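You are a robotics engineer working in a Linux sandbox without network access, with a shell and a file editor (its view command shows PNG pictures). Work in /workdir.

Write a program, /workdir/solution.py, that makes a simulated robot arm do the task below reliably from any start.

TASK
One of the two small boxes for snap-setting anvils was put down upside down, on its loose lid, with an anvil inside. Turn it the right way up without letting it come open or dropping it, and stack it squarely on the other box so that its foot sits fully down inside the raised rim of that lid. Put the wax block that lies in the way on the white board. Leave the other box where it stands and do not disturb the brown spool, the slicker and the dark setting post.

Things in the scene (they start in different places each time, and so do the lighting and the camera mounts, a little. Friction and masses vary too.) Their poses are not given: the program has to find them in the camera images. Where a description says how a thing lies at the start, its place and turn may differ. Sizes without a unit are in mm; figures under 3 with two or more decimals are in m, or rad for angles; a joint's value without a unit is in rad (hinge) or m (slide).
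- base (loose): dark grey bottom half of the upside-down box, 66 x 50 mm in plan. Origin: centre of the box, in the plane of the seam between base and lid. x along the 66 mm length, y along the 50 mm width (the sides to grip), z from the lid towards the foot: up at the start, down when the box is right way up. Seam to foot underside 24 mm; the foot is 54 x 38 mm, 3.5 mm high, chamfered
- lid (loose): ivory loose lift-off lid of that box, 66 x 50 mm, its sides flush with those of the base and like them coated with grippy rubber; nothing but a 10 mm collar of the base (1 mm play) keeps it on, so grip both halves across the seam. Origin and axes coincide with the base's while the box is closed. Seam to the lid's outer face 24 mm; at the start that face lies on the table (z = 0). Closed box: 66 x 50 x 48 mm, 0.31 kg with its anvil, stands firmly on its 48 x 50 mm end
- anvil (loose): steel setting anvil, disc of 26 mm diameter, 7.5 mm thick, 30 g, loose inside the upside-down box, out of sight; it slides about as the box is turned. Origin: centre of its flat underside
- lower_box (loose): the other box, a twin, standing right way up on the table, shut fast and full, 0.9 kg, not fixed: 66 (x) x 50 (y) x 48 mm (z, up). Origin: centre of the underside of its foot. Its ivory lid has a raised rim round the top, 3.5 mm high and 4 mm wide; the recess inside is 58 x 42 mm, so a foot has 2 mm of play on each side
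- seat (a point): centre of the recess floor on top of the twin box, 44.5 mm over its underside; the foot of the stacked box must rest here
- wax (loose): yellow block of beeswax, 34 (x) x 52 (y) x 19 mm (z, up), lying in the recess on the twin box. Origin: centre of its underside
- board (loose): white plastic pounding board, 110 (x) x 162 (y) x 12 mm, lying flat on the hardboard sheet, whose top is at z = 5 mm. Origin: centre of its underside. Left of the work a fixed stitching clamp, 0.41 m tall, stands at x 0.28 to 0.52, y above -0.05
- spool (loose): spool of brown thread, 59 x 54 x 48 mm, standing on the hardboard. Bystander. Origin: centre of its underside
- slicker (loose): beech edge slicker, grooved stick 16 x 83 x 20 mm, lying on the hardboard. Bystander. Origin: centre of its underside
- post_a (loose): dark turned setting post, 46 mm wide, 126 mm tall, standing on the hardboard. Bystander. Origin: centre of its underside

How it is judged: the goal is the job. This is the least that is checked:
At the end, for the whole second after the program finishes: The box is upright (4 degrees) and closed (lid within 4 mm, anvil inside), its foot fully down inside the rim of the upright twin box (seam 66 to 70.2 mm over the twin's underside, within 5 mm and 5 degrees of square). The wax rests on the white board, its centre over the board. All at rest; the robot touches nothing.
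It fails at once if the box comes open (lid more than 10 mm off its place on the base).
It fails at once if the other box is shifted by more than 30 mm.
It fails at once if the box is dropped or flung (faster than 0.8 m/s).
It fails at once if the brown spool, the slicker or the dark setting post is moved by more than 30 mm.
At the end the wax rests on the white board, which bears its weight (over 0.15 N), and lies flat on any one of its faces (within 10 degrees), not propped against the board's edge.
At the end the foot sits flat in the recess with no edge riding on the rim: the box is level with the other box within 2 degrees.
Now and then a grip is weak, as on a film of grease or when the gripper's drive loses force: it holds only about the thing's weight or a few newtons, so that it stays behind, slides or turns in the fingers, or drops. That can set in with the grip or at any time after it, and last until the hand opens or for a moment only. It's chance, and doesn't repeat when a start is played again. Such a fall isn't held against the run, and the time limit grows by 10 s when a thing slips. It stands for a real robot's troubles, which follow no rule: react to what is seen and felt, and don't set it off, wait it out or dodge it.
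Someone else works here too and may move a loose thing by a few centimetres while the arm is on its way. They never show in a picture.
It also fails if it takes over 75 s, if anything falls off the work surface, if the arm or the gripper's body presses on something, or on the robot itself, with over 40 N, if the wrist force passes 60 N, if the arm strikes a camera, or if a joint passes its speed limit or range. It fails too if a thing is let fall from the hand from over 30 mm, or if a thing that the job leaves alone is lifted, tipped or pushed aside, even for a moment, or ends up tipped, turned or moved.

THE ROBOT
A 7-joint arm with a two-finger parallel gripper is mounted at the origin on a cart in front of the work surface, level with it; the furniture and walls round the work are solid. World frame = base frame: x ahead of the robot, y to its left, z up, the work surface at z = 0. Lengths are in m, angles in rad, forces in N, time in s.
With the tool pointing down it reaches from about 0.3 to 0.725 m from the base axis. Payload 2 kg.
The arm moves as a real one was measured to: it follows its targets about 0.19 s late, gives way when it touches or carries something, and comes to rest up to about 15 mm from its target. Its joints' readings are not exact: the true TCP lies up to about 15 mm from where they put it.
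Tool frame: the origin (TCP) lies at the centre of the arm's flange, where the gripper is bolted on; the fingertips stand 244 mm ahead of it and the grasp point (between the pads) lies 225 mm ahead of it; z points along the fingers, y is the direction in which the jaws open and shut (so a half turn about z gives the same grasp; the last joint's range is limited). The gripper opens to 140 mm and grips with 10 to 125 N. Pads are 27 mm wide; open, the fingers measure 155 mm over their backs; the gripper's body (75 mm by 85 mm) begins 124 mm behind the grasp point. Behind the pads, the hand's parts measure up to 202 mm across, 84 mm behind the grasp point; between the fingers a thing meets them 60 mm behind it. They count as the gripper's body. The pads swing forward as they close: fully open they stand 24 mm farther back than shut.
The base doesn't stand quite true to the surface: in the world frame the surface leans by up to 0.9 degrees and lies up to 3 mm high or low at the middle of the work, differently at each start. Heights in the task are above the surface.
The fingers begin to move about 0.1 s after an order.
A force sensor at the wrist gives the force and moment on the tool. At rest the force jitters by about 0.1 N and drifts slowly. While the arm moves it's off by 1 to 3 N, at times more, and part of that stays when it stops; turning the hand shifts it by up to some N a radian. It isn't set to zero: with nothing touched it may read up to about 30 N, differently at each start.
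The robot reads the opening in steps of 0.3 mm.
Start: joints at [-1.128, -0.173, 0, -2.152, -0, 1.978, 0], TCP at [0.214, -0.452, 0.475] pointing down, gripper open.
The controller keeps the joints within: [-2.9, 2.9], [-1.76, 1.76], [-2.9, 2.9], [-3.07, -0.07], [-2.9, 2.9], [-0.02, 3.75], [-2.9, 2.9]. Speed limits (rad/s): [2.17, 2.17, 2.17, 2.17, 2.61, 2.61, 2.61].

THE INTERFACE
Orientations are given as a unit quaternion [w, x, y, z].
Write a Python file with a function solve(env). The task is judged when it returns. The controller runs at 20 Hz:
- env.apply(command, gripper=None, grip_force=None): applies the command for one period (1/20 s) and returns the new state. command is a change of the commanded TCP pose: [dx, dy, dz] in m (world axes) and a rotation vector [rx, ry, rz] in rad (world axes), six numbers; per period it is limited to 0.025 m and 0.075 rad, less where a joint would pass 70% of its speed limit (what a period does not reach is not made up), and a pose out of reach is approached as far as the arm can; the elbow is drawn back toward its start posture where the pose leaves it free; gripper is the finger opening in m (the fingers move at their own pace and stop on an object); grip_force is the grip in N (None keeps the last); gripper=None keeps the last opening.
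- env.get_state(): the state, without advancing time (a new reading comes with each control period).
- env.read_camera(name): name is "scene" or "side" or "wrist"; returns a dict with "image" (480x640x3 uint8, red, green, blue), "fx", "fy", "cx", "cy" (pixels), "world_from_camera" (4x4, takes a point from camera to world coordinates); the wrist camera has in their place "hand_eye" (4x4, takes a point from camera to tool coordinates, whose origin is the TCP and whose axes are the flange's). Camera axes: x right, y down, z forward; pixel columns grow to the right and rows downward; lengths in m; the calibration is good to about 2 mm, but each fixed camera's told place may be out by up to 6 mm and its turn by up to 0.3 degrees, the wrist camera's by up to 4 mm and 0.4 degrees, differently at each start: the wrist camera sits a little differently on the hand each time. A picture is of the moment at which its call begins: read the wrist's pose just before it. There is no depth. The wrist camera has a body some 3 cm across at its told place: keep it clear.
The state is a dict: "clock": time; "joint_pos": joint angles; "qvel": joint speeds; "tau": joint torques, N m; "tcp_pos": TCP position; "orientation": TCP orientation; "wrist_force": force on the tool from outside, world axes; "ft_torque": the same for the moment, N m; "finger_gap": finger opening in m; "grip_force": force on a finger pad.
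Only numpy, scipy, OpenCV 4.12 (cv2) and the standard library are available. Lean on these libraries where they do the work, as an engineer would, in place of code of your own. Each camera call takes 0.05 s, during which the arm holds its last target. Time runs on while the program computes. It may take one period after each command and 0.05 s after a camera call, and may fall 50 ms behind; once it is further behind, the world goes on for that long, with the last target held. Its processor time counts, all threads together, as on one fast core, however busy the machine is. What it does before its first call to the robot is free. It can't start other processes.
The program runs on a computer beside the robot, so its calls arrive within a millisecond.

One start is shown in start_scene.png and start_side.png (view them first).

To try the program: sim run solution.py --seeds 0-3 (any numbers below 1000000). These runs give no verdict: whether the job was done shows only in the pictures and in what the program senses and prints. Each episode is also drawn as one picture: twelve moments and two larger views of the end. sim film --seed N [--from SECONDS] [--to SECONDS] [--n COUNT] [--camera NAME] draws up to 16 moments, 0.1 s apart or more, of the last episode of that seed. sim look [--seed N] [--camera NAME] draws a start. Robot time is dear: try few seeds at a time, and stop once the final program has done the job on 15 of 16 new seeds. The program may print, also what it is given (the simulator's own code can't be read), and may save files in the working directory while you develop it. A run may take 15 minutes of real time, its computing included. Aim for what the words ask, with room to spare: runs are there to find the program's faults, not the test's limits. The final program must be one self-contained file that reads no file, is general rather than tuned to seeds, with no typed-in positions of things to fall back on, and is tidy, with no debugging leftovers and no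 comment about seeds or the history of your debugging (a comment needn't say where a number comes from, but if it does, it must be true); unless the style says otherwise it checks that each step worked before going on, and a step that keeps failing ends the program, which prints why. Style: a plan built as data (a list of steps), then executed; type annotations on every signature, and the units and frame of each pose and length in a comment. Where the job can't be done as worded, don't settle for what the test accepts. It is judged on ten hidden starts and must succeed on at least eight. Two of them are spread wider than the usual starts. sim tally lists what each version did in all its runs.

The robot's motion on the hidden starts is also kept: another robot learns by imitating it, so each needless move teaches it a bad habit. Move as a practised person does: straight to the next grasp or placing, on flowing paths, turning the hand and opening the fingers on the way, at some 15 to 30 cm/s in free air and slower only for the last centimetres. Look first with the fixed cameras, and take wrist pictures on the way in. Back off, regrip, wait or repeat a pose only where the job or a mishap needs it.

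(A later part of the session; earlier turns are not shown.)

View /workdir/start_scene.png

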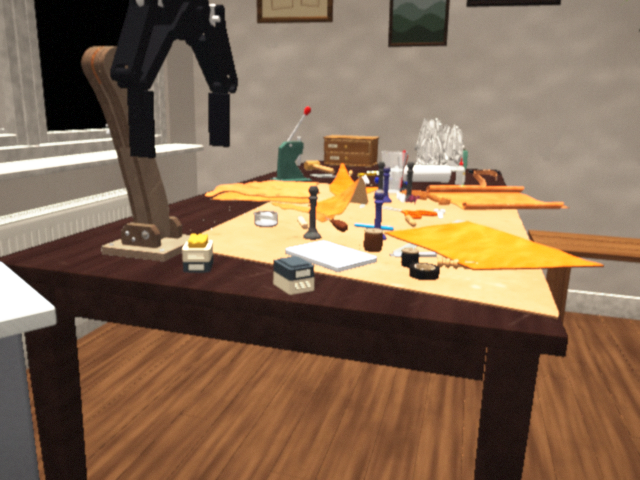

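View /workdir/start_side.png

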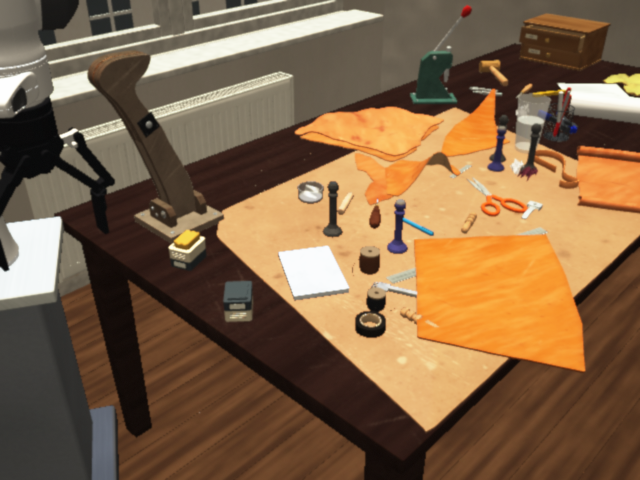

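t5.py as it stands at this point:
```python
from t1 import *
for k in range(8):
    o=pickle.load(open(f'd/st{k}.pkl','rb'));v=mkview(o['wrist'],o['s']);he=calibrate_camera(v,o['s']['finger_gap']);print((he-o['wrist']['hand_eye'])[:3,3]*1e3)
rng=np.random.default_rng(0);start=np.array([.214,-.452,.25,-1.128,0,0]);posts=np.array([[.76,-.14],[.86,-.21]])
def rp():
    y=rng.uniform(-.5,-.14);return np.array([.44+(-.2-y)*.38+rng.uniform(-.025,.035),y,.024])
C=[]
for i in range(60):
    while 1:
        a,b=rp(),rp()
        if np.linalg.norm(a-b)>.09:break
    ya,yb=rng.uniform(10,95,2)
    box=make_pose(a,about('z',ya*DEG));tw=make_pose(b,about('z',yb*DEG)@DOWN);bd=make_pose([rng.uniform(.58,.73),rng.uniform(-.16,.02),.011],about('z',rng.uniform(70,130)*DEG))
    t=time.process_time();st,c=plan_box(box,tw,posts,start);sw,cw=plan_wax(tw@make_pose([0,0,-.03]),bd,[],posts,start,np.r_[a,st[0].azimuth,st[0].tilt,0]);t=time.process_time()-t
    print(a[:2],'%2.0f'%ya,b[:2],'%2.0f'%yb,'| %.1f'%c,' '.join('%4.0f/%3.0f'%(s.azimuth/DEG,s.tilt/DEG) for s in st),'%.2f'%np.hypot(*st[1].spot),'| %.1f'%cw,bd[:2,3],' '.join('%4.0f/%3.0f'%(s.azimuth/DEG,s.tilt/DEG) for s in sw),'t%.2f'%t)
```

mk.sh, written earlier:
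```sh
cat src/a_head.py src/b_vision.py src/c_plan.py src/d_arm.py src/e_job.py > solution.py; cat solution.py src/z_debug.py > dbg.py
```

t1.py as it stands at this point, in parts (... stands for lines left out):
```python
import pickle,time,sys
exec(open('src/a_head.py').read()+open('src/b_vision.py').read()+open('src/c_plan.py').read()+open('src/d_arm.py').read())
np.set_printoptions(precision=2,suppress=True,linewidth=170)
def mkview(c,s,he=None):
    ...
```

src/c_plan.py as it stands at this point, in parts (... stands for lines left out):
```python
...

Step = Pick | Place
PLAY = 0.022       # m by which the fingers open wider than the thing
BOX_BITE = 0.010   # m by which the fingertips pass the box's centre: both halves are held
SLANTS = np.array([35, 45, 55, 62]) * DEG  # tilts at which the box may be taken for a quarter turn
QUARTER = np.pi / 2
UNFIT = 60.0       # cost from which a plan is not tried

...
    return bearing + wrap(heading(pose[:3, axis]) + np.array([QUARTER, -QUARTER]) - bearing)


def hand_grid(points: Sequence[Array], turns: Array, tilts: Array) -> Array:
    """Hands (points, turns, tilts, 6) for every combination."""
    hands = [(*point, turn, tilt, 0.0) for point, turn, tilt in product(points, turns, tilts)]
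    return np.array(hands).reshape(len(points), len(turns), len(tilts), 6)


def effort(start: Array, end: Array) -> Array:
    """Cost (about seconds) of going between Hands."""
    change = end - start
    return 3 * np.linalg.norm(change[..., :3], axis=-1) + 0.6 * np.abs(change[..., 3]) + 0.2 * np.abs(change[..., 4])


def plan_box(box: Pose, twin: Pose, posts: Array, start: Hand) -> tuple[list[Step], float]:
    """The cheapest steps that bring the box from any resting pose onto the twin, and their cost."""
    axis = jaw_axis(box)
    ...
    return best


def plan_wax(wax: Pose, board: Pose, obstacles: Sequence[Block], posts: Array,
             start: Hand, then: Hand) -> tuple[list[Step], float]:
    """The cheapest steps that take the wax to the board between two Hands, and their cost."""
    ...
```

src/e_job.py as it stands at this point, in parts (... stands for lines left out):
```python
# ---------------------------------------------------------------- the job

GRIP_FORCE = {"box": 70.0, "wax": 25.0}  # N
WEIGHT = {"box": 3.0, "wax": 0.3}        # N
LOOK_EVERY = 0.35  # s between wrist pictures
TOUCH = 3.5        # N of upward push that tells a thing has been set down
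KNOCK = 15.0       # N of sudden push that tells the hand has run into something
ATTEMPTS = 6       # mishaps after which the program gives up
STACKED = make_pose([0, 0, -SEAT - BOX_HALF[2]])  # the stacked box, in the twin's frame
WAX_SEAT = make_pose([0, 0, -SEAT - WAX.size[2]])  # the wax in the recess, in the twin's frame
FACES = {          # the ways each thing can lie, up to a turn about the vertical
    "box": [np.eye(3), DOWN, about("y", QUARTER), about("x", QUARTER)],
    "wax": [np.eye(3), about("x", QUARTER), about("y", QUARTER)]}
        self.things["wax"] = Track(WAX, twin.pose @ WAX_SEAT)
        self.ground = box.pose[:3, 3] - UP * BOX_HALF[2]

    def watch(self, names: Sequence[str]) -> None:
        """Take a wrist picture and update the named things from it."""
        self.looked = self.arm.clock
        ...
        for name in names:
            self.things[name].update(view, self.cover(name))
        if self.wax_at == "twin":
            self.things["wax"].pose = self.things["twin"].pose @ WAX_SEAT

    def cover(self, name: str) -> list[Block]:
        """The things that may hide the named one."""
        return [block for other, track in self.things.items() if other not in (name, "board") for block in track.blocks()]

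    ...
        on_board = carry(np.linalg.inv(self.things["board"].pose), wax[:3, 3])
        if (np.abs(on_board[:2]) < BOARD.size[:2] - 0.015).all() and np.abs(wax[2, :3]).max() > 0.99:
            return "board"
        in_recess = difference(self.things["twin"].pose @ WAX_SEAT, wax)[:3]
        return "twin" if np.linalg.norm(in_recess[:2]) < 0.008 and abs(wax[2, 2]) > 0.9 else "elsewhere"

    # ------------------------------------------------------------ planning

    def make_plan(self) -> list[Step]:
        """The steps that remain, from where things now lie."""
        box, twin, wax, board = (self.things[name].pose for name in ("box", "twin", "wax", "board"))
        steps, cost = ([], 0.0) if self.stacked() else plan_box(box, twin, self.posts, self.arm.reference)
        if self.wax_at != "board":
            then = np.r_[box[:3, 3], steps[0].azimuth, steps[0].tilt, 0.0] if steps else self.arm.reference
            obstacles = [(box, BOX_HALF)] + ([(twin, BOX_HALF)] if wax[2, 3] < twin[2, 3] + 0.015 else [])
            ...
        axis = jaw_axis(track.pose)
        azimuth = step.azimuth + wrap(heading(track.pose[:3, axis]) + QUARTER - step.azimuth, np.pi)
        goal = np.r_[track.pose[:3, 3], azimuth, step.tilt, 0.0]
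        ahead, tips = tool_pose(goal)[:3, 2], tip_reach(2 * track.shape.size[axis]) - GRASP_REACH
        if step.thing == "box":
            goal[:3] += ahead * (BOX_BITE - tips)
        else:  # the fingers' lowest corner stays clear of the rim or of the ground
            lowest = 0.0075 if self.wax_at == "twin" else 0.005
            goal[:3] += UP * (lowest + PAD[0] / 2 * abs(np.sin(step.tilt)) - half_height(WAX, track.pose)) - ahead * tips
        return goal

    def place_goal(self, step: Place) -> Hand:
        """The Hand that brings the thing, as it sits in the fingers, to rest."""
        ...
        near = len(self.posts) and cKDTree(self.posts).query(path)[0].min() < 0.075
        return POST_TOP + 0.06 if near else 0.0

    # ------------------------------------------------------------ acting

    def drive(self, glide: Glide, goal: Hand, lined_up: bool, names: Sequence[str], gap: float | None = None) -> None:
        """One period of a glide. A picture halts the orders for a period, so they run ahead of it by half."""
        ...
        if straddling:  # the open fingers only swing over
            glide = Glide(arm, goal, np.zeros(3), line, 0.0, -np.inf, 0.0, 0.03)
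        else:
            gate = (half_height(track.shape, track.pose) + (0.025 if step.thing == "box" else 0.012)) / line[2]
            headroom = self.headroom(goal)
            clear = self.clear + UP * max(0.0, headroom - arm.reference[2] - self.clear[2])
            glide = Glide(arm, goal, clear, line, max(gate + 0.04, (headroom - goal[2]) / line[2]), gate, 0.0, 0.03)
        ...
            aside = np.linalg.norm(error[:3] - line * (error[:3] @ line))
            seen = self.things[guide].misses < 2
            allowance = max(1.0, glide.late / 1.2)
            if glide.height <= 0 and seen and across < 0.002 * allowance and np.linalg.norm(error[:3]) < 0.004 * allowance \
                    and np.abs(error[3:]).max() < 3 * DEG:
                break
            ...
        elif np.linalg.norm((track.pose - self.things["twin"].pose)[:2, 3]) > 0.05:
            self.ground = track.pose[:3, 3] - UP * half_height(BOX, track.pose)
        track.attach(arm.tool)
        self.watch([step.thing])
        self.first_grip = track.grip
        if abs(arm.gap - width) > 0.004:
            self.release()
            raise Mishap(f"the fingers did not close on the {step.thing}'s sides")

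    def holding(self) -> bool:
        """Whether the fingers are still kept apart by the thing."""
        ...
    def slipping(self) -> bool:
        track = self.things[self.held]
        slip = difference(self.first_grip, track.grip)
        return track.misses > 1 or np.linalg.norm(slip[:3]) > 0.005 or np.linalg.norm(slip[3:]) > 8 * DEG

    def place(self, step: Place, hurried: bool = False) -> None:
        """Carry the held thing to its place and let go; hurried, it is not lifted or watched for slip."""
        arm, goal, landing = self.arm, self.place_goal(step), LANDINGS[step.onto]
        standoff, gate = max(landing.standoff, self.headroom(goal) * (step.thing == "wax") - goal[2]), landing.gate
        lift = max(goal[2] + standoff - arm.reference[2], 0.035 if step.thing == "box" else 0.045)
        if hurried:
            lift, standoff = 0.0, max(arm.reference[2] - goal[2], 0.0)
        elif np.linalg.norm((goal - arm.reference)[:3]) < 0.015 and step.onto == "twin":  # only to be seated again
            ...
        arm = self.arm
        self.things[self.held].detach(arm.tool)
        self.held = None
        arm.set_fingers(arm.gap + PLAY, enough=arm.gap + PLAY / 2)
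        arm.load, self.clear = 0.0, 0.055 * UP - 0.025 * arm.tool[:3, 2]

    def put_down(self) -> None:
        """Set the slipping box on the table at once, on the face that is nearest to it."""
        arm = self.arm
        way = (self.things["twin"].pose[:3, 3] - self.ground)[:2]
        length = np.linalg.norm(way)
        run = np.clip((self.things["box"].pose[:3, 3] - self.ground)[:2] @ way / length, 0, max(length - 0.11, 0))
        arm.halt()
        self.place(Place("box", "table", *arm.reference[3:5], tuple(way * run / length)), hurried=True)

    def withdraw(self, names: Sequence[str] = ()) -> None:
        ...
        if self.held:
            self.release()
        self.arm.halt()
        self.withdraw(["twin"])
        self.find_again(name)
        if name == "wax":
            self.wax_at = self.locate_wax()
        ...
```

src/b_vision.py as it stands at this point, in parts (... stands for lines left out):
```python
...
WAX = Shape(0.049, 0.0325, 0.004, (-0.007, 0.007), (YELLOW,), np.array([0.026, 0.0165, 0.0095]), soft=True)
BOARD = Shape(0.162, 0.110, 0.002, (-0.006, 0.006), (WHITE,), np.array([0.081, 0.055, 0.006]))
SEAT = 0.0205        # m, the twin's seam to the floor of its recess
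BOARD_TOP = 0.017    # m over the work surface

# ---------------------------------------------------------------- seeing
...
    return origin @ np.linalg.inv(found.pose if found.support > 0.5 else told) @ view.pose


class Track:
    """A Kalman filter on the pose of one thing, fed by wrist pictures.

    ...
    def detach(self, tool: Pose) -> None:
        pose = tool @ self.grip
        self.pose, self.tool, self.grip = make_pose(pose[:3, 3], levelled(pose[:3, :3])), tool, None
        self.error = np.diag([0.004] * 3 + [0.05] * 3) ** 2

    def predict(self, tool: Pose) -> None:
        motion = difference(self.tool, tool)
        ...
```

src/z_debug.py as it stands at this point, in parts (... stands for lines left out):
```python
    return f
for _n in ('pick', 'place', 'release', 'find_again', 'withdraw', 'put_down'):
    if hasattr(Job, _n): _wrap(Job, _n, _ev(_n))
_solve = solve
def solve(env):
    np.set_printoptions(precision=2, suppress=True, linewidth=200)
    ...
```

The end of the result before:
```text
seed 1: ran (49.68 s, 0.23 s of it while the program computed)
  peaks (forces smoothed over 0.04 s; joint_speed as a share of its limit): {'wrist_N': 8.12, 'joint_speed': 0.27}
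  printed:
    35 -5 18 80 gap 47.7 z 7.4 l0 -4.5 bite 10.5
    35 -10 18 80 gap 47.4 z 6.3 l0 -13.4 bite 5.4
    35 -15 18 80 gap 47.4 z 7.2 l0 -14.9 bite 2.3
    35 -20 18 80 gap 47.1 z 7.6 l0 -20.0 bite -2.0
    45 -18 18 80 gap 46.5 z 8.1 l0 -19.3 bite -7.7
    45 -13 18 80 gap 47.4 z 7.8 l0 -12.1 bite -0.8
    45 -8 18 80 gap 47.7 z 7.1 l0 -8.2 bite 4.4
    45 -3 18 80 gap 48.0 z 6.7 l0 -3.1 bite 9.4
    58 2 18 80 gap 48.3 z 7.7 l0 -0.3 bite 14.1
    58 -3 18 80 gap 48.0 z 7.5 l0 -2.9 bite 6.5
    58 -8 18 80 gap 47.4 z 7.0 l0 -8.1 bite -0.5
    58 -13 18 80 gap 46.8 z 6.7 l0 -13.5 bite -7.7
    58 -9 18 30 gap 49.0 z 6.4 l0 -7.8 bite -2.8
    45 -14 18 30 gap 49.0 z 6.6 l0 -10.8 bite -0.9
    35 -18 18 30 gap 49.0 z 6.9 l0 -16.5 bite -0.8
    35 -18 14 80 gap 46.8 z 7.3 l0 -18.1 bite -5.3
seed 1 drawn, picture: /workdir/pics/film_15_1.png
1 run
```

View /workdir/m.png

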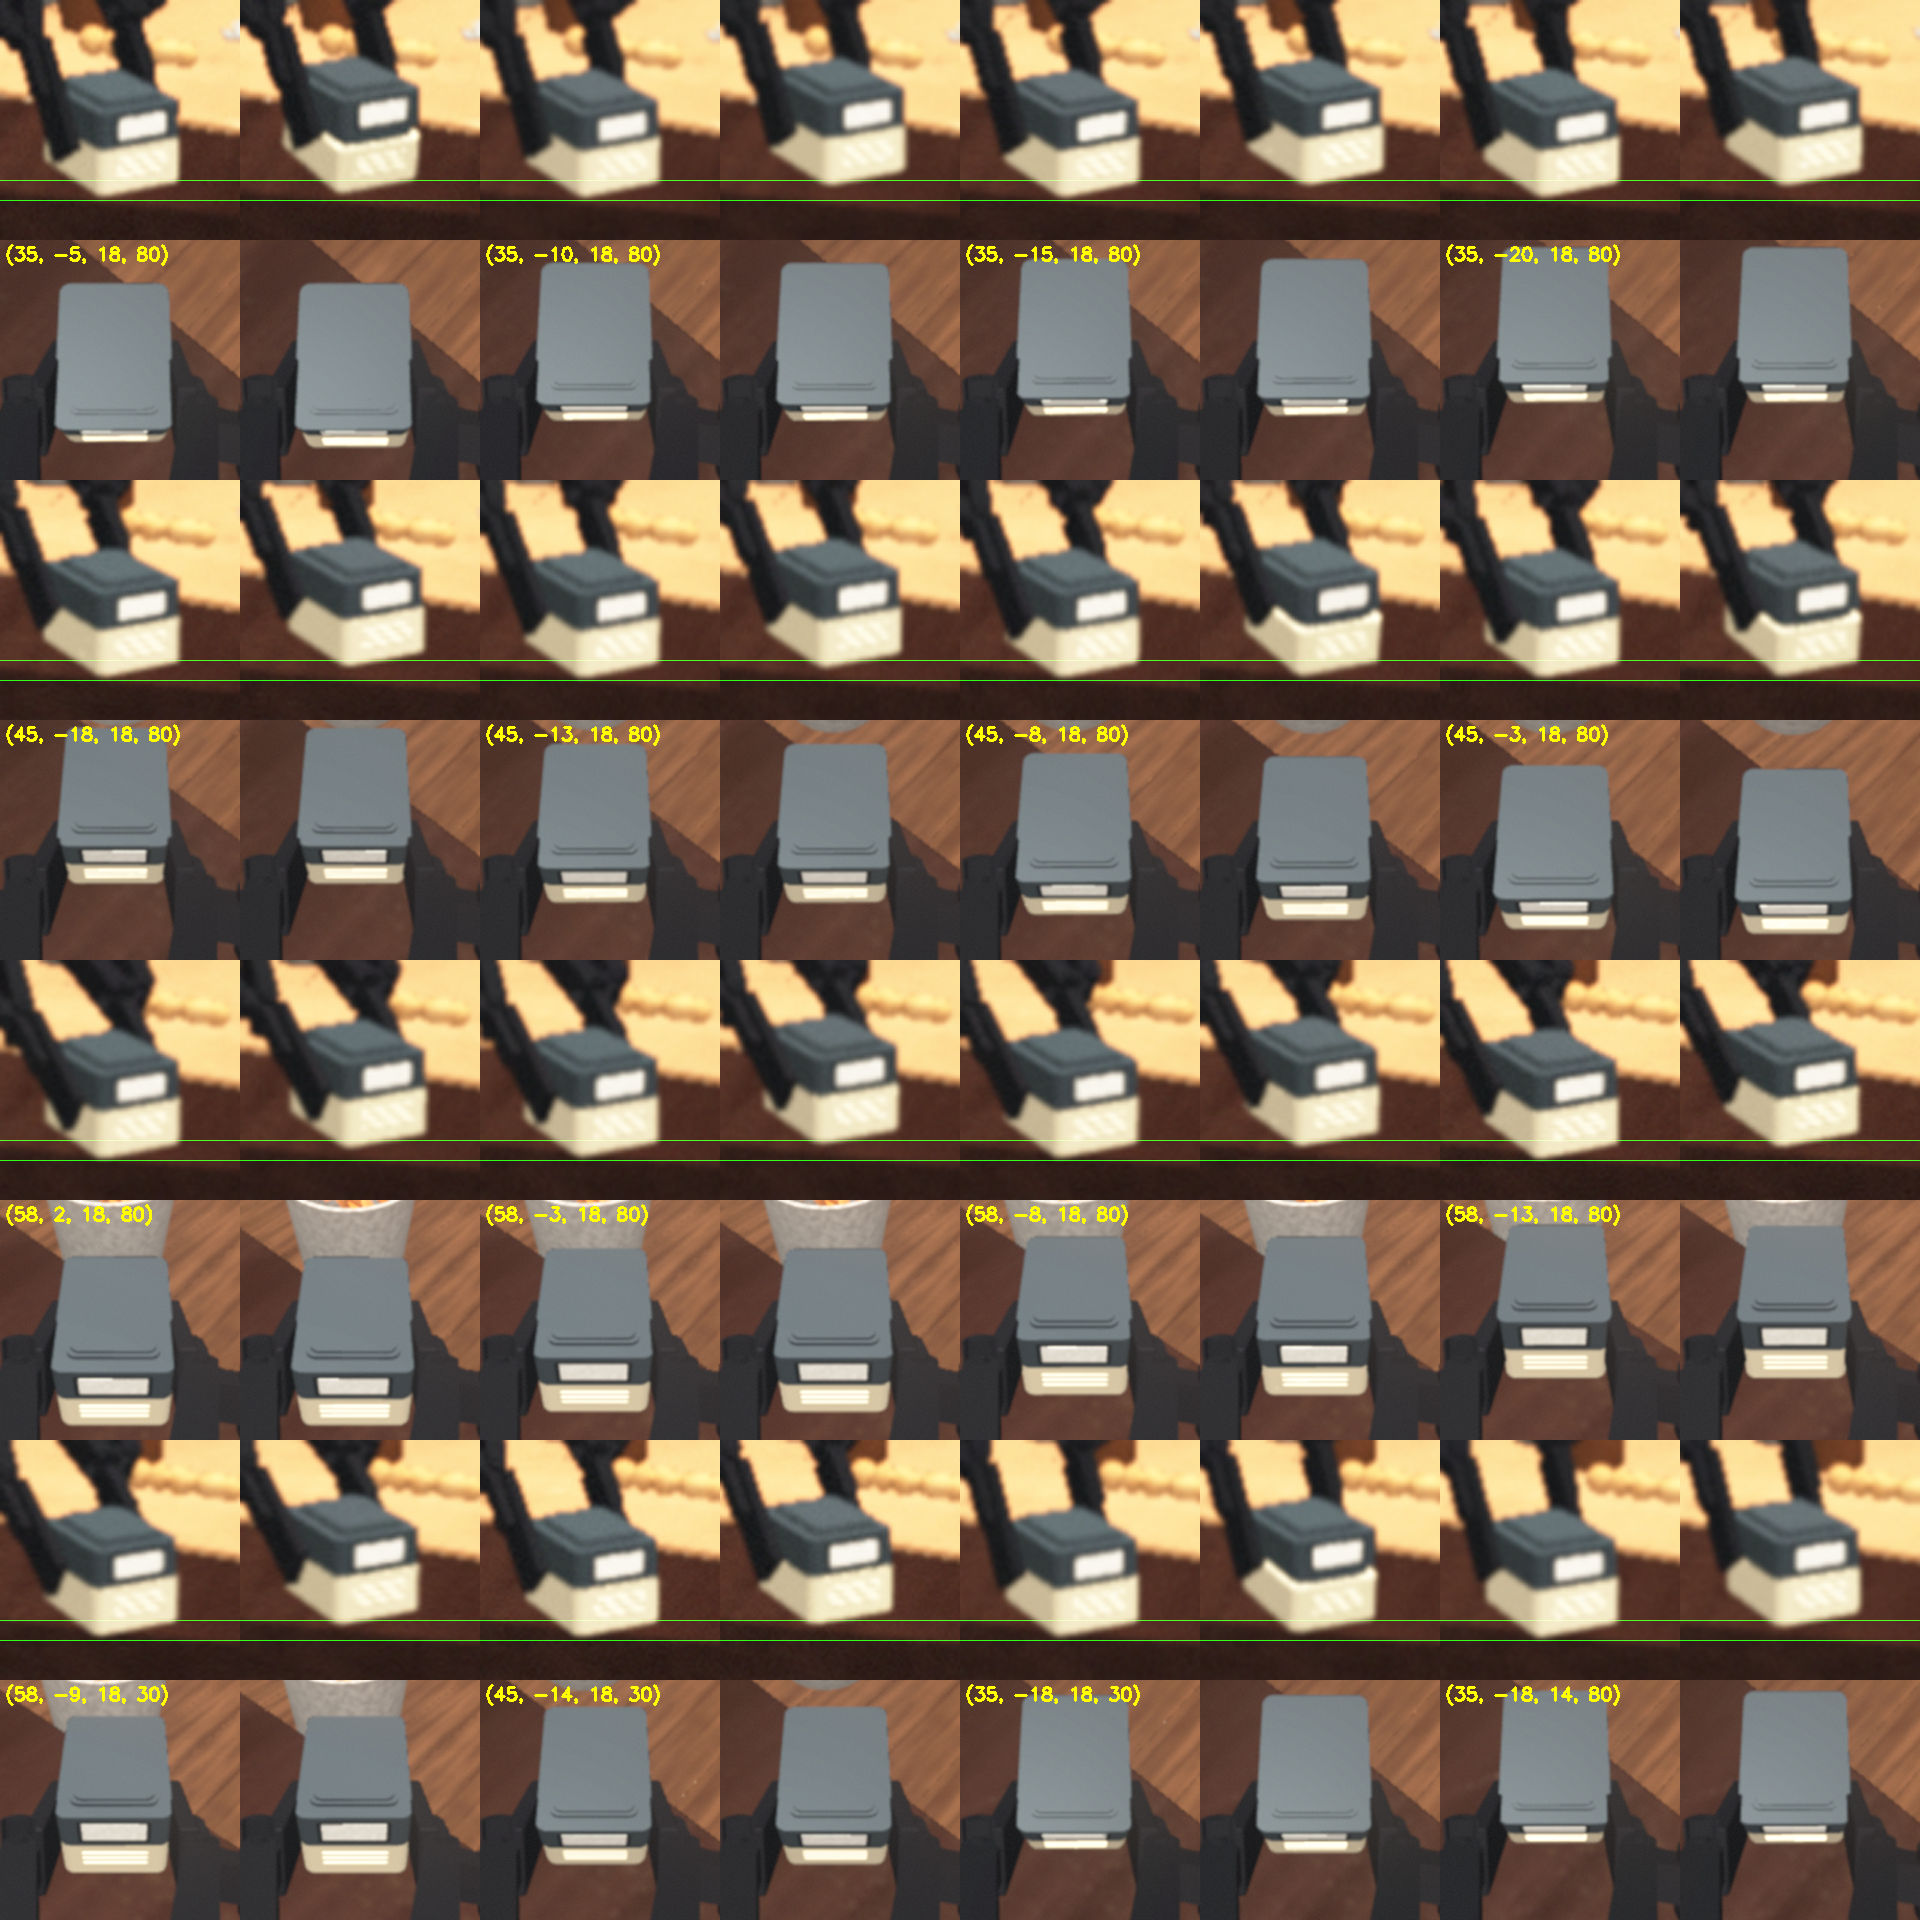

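```bash
cd /workdir; python3 - <<'E'
s=open('src/c_plan.py').read()
s=s.replace('''BOX_BITE = 0.010   # m by which the fingertips pass the box's centre: both halves are held
SLANTS = np.array([35, 45, 55, 62]) * DEG  # tilts at which the box may be taken for a quarter turn
''','''SLANTS = np.array([52, 56, 60, 64]) * DEG  # between the fingers and the box's z axis, when gripped
''')
a=s.index('def hand_grid');b=s.index('def effort')
s=s[:a]+'''def box_grip(tilt: float, flat: bool, axis: int) -> Array:
    """The grasp point from the box's centre (m, tool axes), for a box that lies flat or stands.

    The pads splay a little under load, so only the rearmost part of their contact bears. Both
    halves are held only if that part lies on the seam: the pads cross it at a low slant, at the
    end nearest the hand, their leading corner 13 mm from that end and 17 mm past the seam.
    """
    slant, side = (abs(tilt), -np.sign(tilt)) if flat else (QUARTER - abs(tilt), np.sign(tilt))
    to_near_end = np.array([-side * np.cos(slant), 0, -np.sin(slant)])
    to_near_half = np.array([side * np.sin(slant), 0, -np.cos(slant)])
    corner = (BOX_HALF[1 - axis] - 0.013) * to_near_end - 0.017 * to_near_half
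    return corner + [side * PAD[0] / 2, 0, GRASP_REACH - tip_reach(2 * BOX_HALF[axis])]


def hand_grid(points: Sequence[Array], turns: Array, tilts: Array, grips: Array = np.zeros(3)) -> Array:
    """Hands (points, turns, tilts, 6) for every combination, each off its point by its tilt's grip."""
    hands = np.array([(*point, turn, tilt, 0.0) for point, turn, tilt in product(points, turns, tilts)])
    rotations = tool_pose(hands)[:, :3, :3].reshape(len(points), len(turns), len(tilts), 3, 3)
    hands = hands.reshape(rotations.shape[:3] + (6,))
    hands[..., :3] += (rotations @ grips[..., None])[..., 0]
    return hands


'''+s[b:]
a=s.index('def plan_box');b=s.index('def plan_wax')
s=s[:a]+'''class Handling:
    """The ways to grip the box for one carry, one for each slant, and what each costs."""

    def __init__(self, flat: bool, axis: int, sense: int, turn: float) -> None:
        self.takes = sense * (SLANTS if flat else QUARTER - SLANTS)  # rad, the Hand's tilt on picking
        self.gives = self.takes - sense * turn                       # rad, and on placing
        self.grips = np.array([box_grip(tilt, flat, axis) for tilt in self.takes])
        self.costs = np.array([2.5, 0.6, 0.0, 0.2])                  # a low slant holds the far half best

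    def picks(self, centres: Sequence[Array], turns: Array) -> Array:
        return hand_grid(centres, turns, self.takes, self.grips)

    def places(self, centres: Sequence[Array], turns: Array) -> Array:
        return hand_grid(centres, turns, self.gives, self.grips)


def plan_stacking(box: Pose, twin: Pose, posts: Array, start: Hand) -> tuple[list[Step], float]:
    """Steps and cost for a box that needs at most a quarter turn: one carry."""
    axis, upright = jaw_axis(box), box[2, 2] < -0.7
    gap = 2 * BOX_HALF[axis] + PLAY
    others = [(twin, BOX_HALF)] if np.linalg.norm((box - twin)[:2, 3]) > 0.04 else []
    plans = []
    for turn in azimuths(box, axis):
        # The hand comes from the lid's side and, if it can, ends with the camera low, where it sees the twin.
        sense = -1 if upright or np.cos(turn - heading(box[:3, 2])) > 0 else 1
        handling = Handling(upright, axis, sense, 0.0 if upright else QUARTER)
        first = handling.picks([box[:3, 3]], [turn])[0, 0]
        last = handling.places([(twin @ STACKED)[:3, 3]], azimuths(twin, axis))[0]
        cost = (effort(start, first) + awkwardness(first, gap, others, posts) + handling.costs
                + effort(first, last) + awkwardness(last, gap, [], posts) + 4 * (handling.gives > 0))
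        way, slant = np.unravel_index(cost.argmin(), cost.shape)
        plans.append(([Pick("box", *first[slant, 3:5]), Place("box", "twin", *last[way, slant, 3:5])], float(cost.min())))
    return min(plans, key=lambda plan: plan[1])


def free_run(ground: Array, twin: Pose) -> tuple[Array, float]:
    """Direction and length (m, world) of the free, flat table from where the box lay towards the twin."""
    way = (twin[:3, 3] - ground) * [1, 1, 0]
    return way / np.linalg.norm(way), max(float(np.linalg.norm(way)) - 0.11, 0.0)


def plan_turning(box: Pose, twin: Pose, posts: Array, start: Hand) -> tuple[list[Step], float]:
    """Steps and cost for an upside-down box: two carries, with the box stood on end in between."""
    gap, others = 2 * BOX_HALF[1] + PLAY, [(twin, BOX_HALF)]
    one, two = Handling(True, 1, 1, QUARTER), Handling(False, 1, 1, QUARTER)
    way, length = free_run(box[:3, 3], twin)
    shifts = [way * run for run in np.arange(0, length + 0.001, 0.04)]
    spots = [box[:3, 3] + shift + UP * (BOX_HALF[0] - BOX_HALF[2]) for shift in shifts]
    turns = np.unique(azimuths(box, 1)[:, None] + np.arange(-80, 81, 20) * DEG)
    first = one.picks([box[:3, 3]], azimuths(box, 1))[0]
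    down, up = one.places(spots, turns), two.picks(spots, turns)
    last = two.places([(twin @ STACKED)[:3, 3]], azimuths(twin, 1))[0]
    first_cost = effort(start, first) + awkwardness(first, gap, others, posts) + one.costs
    last_cost = awkwardness(last, gap, [], posts) + two.costs
    down_cost, up_cost = awkwardness(np.stack([down, up]), gap + 0.008, others, posts)
    before = first_cost[:, None, None] + effort(first[:, None, None], down) + down_cost
    after = up_cost + effort(up, last[:, None, None]) + last_cost[:, None, None]
    cost = before.min((0, 3)) + after.min((0, 3))
    spot, turn = np.unravel_index(cost.argmin(), cost.shape)
    way_one, slant_one = np.unravel_index(before[:, spot, turn].argmin(), first_cost.shape)
    way_two, slant_two = np.unravel_index(after[:, spot, turn].argmin(), last_cost.shape)
    return [Pick("box", *first[way_one, slant_one, 3:5]),
            Place("box", "table", *down[spot, turn, slant_one, 3:5], tuple(shifts[spot][:2])),
            Pick("box", *up[spot, turn, slant_two, 3:5]),
            Place("box", "twin", *last[way_two, slant_two, 3:5])], float(cost.min())


'''+s[b:]
open('src/c_plan.py','w').write(s)

s=open('src/e_job.py').read()
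l='''STACKED = make_pose([0, 0, -SEAT - BOX_HALF[2]])  # the stacked box, in the twin's frame
WAX_SEAT = make_pose([0, 0, -SEAT - WAX.size[2]])  # the wax in the recess, in the twin's frame
'''
s=s.replace(l,'')
v=open('src/b_vision.py').read().replace("BOARD_TOP = ",l+"BOARD_TOP = ");
v=v.replace("        self.error = np.diag([0.004] * 3 + [0.05] * 3) ** 2\n","        self.error, self.misses = np.diag([0.004] * 3 + [0.05] * 3) ** 2, 2\n")
v=v.replace('''class Track:''','''def changed_pixels(shape: Shape, pose: Pose, before: View, after: View) -> int:
    """How many pixels differ clearly between two pictures within the shape's outline in the first."""
    outline = before.project(carry(pose, shape.skin[:, :3])).astype(np.int32)
    mask = cv2.fillConvexPoly(np.zeros(before.image.shape[:2], np.uint8), cv2.convexHull(outline), 1)
    inside = cv2.erode(mask, np.ones((5, 5), np.uint8)) > 0
    return int((cv2.absdiff(before.image, after.image)[inside, 1] > 50).sum())


class Track:''')
open('src/b_vision.py','w').write(v)
s=s.replace('"box": 70.0','"box": 90.0')
s=s.replace('''    def watch(self, names: Sequence[str]) -> None:''','''    def watch(self, names: Sequence[str]) -> View:''').replace('''["twin"].pose @ WAX_SEAT

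''','''["twin"].pose @ WAX_SEAT
        return view

''',1)
s=s.replace("        steps, cost = ([], 0.0) if self.stacked() else plan_box(box, twin, self.posts, self.arm.reference)\n","""        plan_box = plan_turning if box[2, 2] > 0.7 else plan_stacking
        steps, cost = ([], 0.0) if self.stacked() else plan_box(box, twin, self.posts, self.arm.reference)
""")
s=s.replace('''        ahead, tips = tool_pose(goal)[:3, 2], tip_reach(2 * track.shape.size[axis]) - GRASP_REACH
        if step.thing == "box":
            goal[:3] += ahead * (BOX_BITE - tips)
''','''        rotation = tool_pose(goal)[:3, :3]
        if step.thing == "box":
            goal[:3] += rotation @ box_grip(step.tilt, abs(track.pose[2, 2]) > 0.7, axis)
''').replace('''half_height(WAX, track.pose)) - ahead * tips
''','''half_height(WAX, track.pose))
            goal[:3] -= rotation[:, 2] * (tip_reach(2 * WAX.size[axis]) - GRASP_REACH)
''')
s=s.replace('''    # ------------------------------------------------------------ acting
''','''    def swing_lift(self, over_goal: Hand) -> float:
        """How far (m) to lift the held box so that it clears table and twin as it swings to the Hand."""
        start, twin = self.arm.reference, self.things["twin"].pose[:3, 3]
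        shares = np.linspace(0, 0.75, 16)
        poses = tool_pose(start + shares[:, None] * (over_goal - start)) @ self.things["box"].grip
        lowest = poses[:, 2, 3] - np.abs(poses[:, 2, :3]) @ BOX_HALF
        over_twin = np.linalg.norm(poses[:, :2, 3] - twin[:2], axis=1) < 0.08
        below = np.where(over_twin, twin[2] + BOX_HALF[2], self.ground[2])
        return float(np.max((below + 0.018 - lowest) / (1 - shares)))

    # ------------------------------------------------------------ acting
''')
s=s.replace('''            gate = (half_height(track.shape, track.pose) + (0.025 if step.thing == "box" else 0.012)) / line[2]
''','''            gate = (track.pose[2, 3] + half_height(track.shape, track.pose) + 0.03 - goal[2]) / line[2]
''').replace("np.linalg.norm(error[:3]) < 0.004 * allowance","np.linalg.norm(error[:3]) < 0.003 * allowance")
s=s.replace('''        self.watch([step.thing])
        self.first_grip = track.grip
        if abs(arm.gap - width) > 0.004:
            self.release()
            raise Mishap(f"the fingers did not close on the {step.thing}'s sides")
''','''        view = self.watch([step.thing])
        self.first_grip = track.grip
        if not -0.007 < arm.gap - width < 0.003:
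            self.release()
            raise Mishap(f"the fingers did not close on the {step.thing}'s sides")
        if step.thing == "box":
            self.ease_off(view)

    def ease_off(self, gripped: View) -> None:
        """Begin the lift gently and see that both halves come, while the collar still keeps them together."""
        arm, pose, start = self.arm, self.things["box"].pose, self.arm.reference
        height = arm.hand[2]
        for rise in np.minimum(np.arange(1, 21) * 0.001, 0.0065):
            if self.weak():
                raise Slip("the grip is weak")
            arm.follow(start + np.r_[rise * UP, 0, 0, 0])
            if arm.hand[2] - height > 0.003:
                break
        if changed_pixels(BOX, pose, gripped, self.watch(["box"])) > 100:
            raise Slip("the box does not come along whole")

    def weak(self) -> bool:
        return self.arm.state["grip_force"] < 0.3 * GRIP_FORCE[self.held]
''')
s=s.replace("return track.misses > 1 or np.linalg.norm(slip[:3]) > 0.005 or np.linalg.norm(slip[3:]) > 8 * DEG","return self.weak() or track.misses > 1 or np.linalg.norm(slip[:3]) > 0.004 or np.linalg.norm(slip[3:]) > 5 * DEG")
s=s.replace('''        lift = max(goal[2] + standoff - arm.reference[2], 0.035 if step.thing == "box" else 0.045)
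''','''        over_goal = goal + np.r_[standoff * UP, 0, 0, 0]
        lift = max(self.swing_lift(over_goal), 0.0) if step.thing == "box" else max(over_goal[2] - arm.reference[2], 0.045)
''')
s=s.replace('''        way = (self.things["twin"].pose[:3, 3] - self.ground)[:2]
        length = np.linalg.norm(way)
        run = np.clip((self.things["box"].pose[:3, 3] - self.ground)[:2] @ way / length, 0, max(length - 0.11, 0))
''','''        way, length = free_run(self.ground, self.things["twin"].pose)
        run = np.clip((self.things["box"].pose[:3, 3] - self.ground) @ way, 0, length)
''').replace("tuple(way * run / length)","tuple(way[:2] * run)")
s=s.replace("arm.set_fingers(arm.gap + PLAY, enough=arm.gap + PLAY / 2)","arm.set_fingers(arm.gap + PLAY + 0.003, enough=arm.gap + PLAY / 2)")
s=s.replace('''        self.withdraw(["twin"])
''','''        if self.arm.reference[2] < 0.11:
            self.withdraw(["twin"])
''')
open('src/e_job.py','w').write(s)
s=open('src/z_debug.py').read()
s=s.replace("_solve = solve","""_cp = changed_pixels
def changed_pixels(*a):
    r = _cp(*a); j = _J[-1]; g = j.things['box'].grip; print('   changed', r, 'gap %.1f' % (j.arm.gap * 1e3), 'l0 %.1f bite %.1f' % (g[0, 3] * 1e3, (tip_reach(.05) - g[2, 3]) * 1e3)); return r
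_solve = solve""");open('src/z_debug.py','w').write(s)
E
sed -i 's/plan_box(/plan_turning(/' t5.py; sh mk.sh; python3 t5.py | awk 'NR>8' | cut -c1-92
```

```text
[ 0.46 -0.27] 79 [ 0.52 -0.49] 88 | 4.8 -101/ 60 -101/-30 -101/ 34  -92/-56 0.08 | 7.1 [ 0.6
[ 0.45 -0.16] 13 [ 0.58 -0.5 ] 72 | 15.6 -167/ 60 -127/-30 -127/ 38 -108/-52 0.20 | 9.6 [ 0.
[ 0.51 -0.39] 67 [ 0.53 -0.49] 65 | 46.8   67/ 52 -113/-38 -113/ 38 -115/-52 0.00 | 6.6 [ 0.
[ 0.44 -0.15] 43 [ 0.48 -0.27] 21 | 18.6 -137/ 56   23/-34   23/ 30   21/-60 0.00 | 6.2 [ 0.
[ 0.52 -0.33] 59 [ 0.42 -0.16] 37 | 6.1 -121/ 60   -1/-30   -1/ 30   37/-60 0.04 | 5.4 [ 0.6
[ 0.42 -0.18] 81 [ 0.45 -0.28] 77 | 28.3  -99/ 52   21/-38   21/ 30   77/-60 0.00 | 6.0 [ 0.
[ 0.56 -0.43] 63 [ 0.49 -0.37] 89 | 57.7   63/ 52   43/-38   43/ 38  -91/-52 0.00 | 8.0 [0.6
[ 0.51 -0.35] 49 [ 0.45 -0.14] 74 | 5.6 -131/ 60    9/-30    9/ 30   74/-60 0.04 | 5.3 [ 0.6
[ 0.52 -0.35] 20 [ 0.49 -0.24] 72 | 5.8 -160/ 60   20/-30   20/ 30   72/-60 0.00 | 8.8 [0.72
[ 0.55 -0.42] 56 [ 0.42 -0.17] 48 | 7.3 -124/ 60   -4/-30   -4/ 30   48/-60 0.12 | 5.0 [ 0.7
[ 0.42 -0.2 ] 92 [ 0.51 -0.38] 58 | 4.4  -88/ 60   12/-30   12/ 30   58/-60 0.08 | 4.2 [ 0.6
[ 0.53 -0.45] 80 [ 0.41 -0.17] 45 | 23.8   80/ 52   60/-38   60/ 30   45/-60 0.08 | 5.5 [ 0.
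[ 0.44 -0.22] 85 [ 0.54 -0.4 ] 53 | 4.6  -95/ 60  -55/-30  -55/ 30   53/-60 0.08 | 13.5 [0.6
[ 0.56 -0.43] 91 [ 0.46 -0.21] 89 | 17.3   91/ 52   91/-38   91/ 26   89/-64 0.12 | 7.3 [ 0.
[ 0.55 -0.45] 44 [ 0.44 -0.24] 87 | 5.9 -136/ 60   64/-30   64/ 30   87/-60 0.08 | 5.1 [ 0.6
[ 0.49 -0.31] 59 [ 0.58 -0.47] 11 | 4.5 -121/ 60   -1/-30   -1/ 30   11/-60 0.00 | 26.8 [0.7
[ 0.5  -0.38] 59 [ 0.45 -0.26] 61 | 5.0 -121/ 60   59/-30   59/ 30   61/-60 0.00 | 4.7 [ 0.7
[ 0.44 -0.23] 72 [ 0.48 -0.36] 17 | 8.0 -108/ 52   12/-38   12/ 30   17/-60 0.00 | 20.2 [ 0.
[ 0.52 -0.47] 52 [ 0.45 -0.19] 24 | 8.3   52/ 56   52/-34   52/ 34   24/-56 0.04 | 6.5 [ 0.6
[ 0.5  -0.33] 59 [ 0.43 -0.22] 27 | 5.7 -121/ 60   19/-30   19/ 30   27/-60 0.00 | 7.7 [ 0.7
[ 0.56 -0.43] 79 [ 0.45 -0.21] 61 | 35.0   79/ 52   59/-38   59/ 30   61/-60 0.08 | 7.6 [0.6
[ 0.44 -0.2 ] 76 [ 0.54 -0.38] 51 | 4.7 -104/ 60  -44/-30  -44/ 30   51/-60 0.08 | 6.8 [ 0.6
[ 0.43 -0.21] 56 [ 0.5  -0.37] 20 | 4.7 -124/ 60   16/-30   16/ 30   20/-60 0.04 | 4.4 [ 0.6
[ 0.45 -0.15] 93 [ 0.53 -0.35] 53 | 4.9  -87/ 64  -27/-26  -27/ 30   53/-60 0.08 | 6.8 [0.69
[ 0.45 -0.19] 59 [ 0.53 -0.39] 18 | 4.8 -121/ 60  -41/-30  -41/ 30   18/-60 0.08 | 4.6 [ 0.6
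[ 0.5  -0.34] 34 [ 0.56 -0.45] 26 | 5.1 -146/ 60   14/-30   14/ 30   26/-60 0.00 | 9.9 [ 0.7
[ 0.41 -0.16] 24 [ 0.46 -0.32] 85 | 8.9 -156/ 64 -156/-26 -156/ 34   85/-56 0.04 | 6.4 [ 0.7
[ 0.48 -0.27] 59 [ 0.53 -0.47] 44 | 5.2 -121/ 60  -81/-30  -81/ 30   44/-60 0.08 | 8.2 [0.73
[ 0.49 -0.29] 71 [ 0.53 -0.45] 87 | 8.2 -109/ 60  -89/-30  -89/ 38  -93/-52 0.04 | 3.9 [ 0.6
[ 0.48 -0.29] 12 [ 0.5  -0.41] 59 | 6.5 -168/ 60  -48/-30  -48/ 30   59/-60 0.00 | 11.4 [0.6
[ 0.49 -0.34] 65 [ 0.54 -0.42] 72 | 28.1 -115/ 52  -95/-38  -95/ 38 -108/-52 0.00 | 4.2 [ 0.
[ 0.47 -0.35] 24 [ 0.56 -0.43] 82 | 10.3 -156/ 60 -136/-30 -136/ 38  -98/-52 0.00 | 7.3 [ 0.
[ 0.43 -0.23] 27 [ 0.49 -0.35] 90 | 28.8 -153/ 64 -153/-26 -153/ 38  -90/-52 0.00 | 3.7 [ 0.
[ 0.51 -0.29] 86 [ 0.46 -0.2 ] 64 | 6.5  -94/ 56    6/-34    6/ 30   64/-60 0.00 | 4.4 [ 0.6
[ 0.48 -0.26] 45 [ 0.55 -0.46] 62 | 21.5 -135/ 60 -135/-30 -135/ 38 -118/-52 0.08 | 6.8 [ 0.
[ 0.48 -0.25] 67 [ 0.56 -0.43] 55 | 7.0 -113/ 60  -33/-30  -33/ 34   55/-56 0.00 | 7.1 [ 0.7
[ 0.5  -0.41] 68 [ 0.48 -0.24] 41 | 8.8 -112/ 52   28/-38   28/ 30   41/-60 0.04 | 6.3 [ 0.6
[ 0.49 -0.36] 14 [ 0.46 -0.18] 27 | 6.6 -166/ 60 -146/-30 -146/ 34   27/-56 0.04 | 11.4 [ 0.
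[ 0.51 -0.43] 28 [ 0.51 -0.32] 16 | 5.3 -152/ 60 -132/-30 -132/ 30   16/-60 0.00 | 5.2 [ 0.6
[ 0.47 -0.22] 34 [ 0.49 -0.36] 41 | 6.1 -146/ 64  -26/-26  -26/ 30   41/-60 0.00 | 5.5 [ 0.6
[ 0.48 -0.28] 56 [ 0.5  -0.38] 62 | 17.7 -124/ 52   -4/-38   -4/ 30   62/-60 0.00 | 4.4 [ 0.
[ 0.47 -0.18] 51 [ 0.49 -0.41] 26 | 5.1 -129/ 60   11/-30   11/ 30   26/-60 0.08 | 12.0 [0.7
[ 0.47 -0.32] 22 [ 0.52 -0.39] 11 | 5.4 -158/ 60  -58/-30  -58/ 30   11/-60 0.00 | 16.7 [ 0.
[ 0.47 -0.22] 27 [ 0.5  -0.41] 47 | 5.7 -153/ 60  -33/-30  -33/ 30   47/-60 0.04 | 4.4 [ 0.6
[ 0.43 -0.19] 71 [ 0.5  -0.32] 23 | 7.2 -109/ 56   11/-34   11/ 30   23/-60 0.00 | 8.4 [ 0.6
[ 0.43 -0.18] 30 [ 0.49 -0.35] 65 | 6.7 -150/ 60   10/-30   10/ 30   65/-60 0.04 | 6.8 [ 0.6
[ 0.47 -0.31] 42 [ 0.42 -0.21] 50 | 5.4 -138/ 60   22/-30   22/ 30   50/-60 0.00 | 4.7 [ 0.6
[ 0.49 -0.4 ] 66 [ 0.47 -0.24] 68 | 6.9 -114/ 56   46/-34   46/ 30   68/-60 0.04 | 3.9 [ 0.6
[ 0.54 -0.5 ] 20 [ 0.49 -0.35] 46 | 5.6 -160/ 60   40/-30   40/ 30   46/-60 0.04 | 5.7 [ 0.6
[ 0.51 -0.42] 46 [ 0.47 -0.23] 22 | 5.8 -134/ 60    6/-30    6/ 30   22/-60 0.08 | 10.6 [ 0.
[ 0.55 -0.4 ] 31 [ 0.54 -0.49] 72 | 35.0 -149/ 56 -109/-34 -109/ 38 -108/-52 0.00 | 6.0 [ 0.
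[ 0.43 -0.23] 48 [ 0.54 -0.41] 85 | 19.7 -132/ 60 -152/-30 -152/ 38  -95/-52 0.08 | 6.1 [ 0.
[ 0.53 -0.45] 35 [ 0.49 -0.36] 46 | 5.2 -145/ 60 -125/-30 -125/ 30   46/-60 0.00 | 8.4 [ 0.7
[ 0.53 -0.42] 31 [ 0.44 -0.21] 72 | 5.9 -149/ 60   71/-30   71/ 30   72/-60 0.04 | 4.2 [ 0.6
[ 0.52 -0.44] 65 [ 0.52 -0.34] 33 | 44.9   65/ 52   45/-38   45/ 30   33/-60 0.00 | 7.4 [ 0.
[ 0.52 -0.35] 44 [ 0.57 -0.49] 52 | 8.1 -136/ 60 -136/-30 -136/ 38 -128/-52 0.04 | 10.9 [0.6
[ 0.49 -0.3 ] 81 [ 0.44 -0.19] 55 | 5.2  -99/ 60    1/-30    1/ 30   55/-60 0.00 | 6.9 [ 0.7
[ 0.45 -0.16] 62 [ 0.52 -0.46] 33 | 5.1 -118/ 60  -38/-30  -38/ 30   33/-60 0.12 | 4.6 [ 0.6
[ 0.42 -0.19] 77 [ 0.48 -0.31] 50 | 7.7 -103/ 56   17/-34   17/ 26   50/-64 0.00 | 6.3 [ 0.6
[ 0.44 -0.22] 27 [ 0.49 -0.3 ] 13 | 7.0 -153/ 60    7/-30    7/ 30   13/-60 0.00 | 22.4 [ 0.
```

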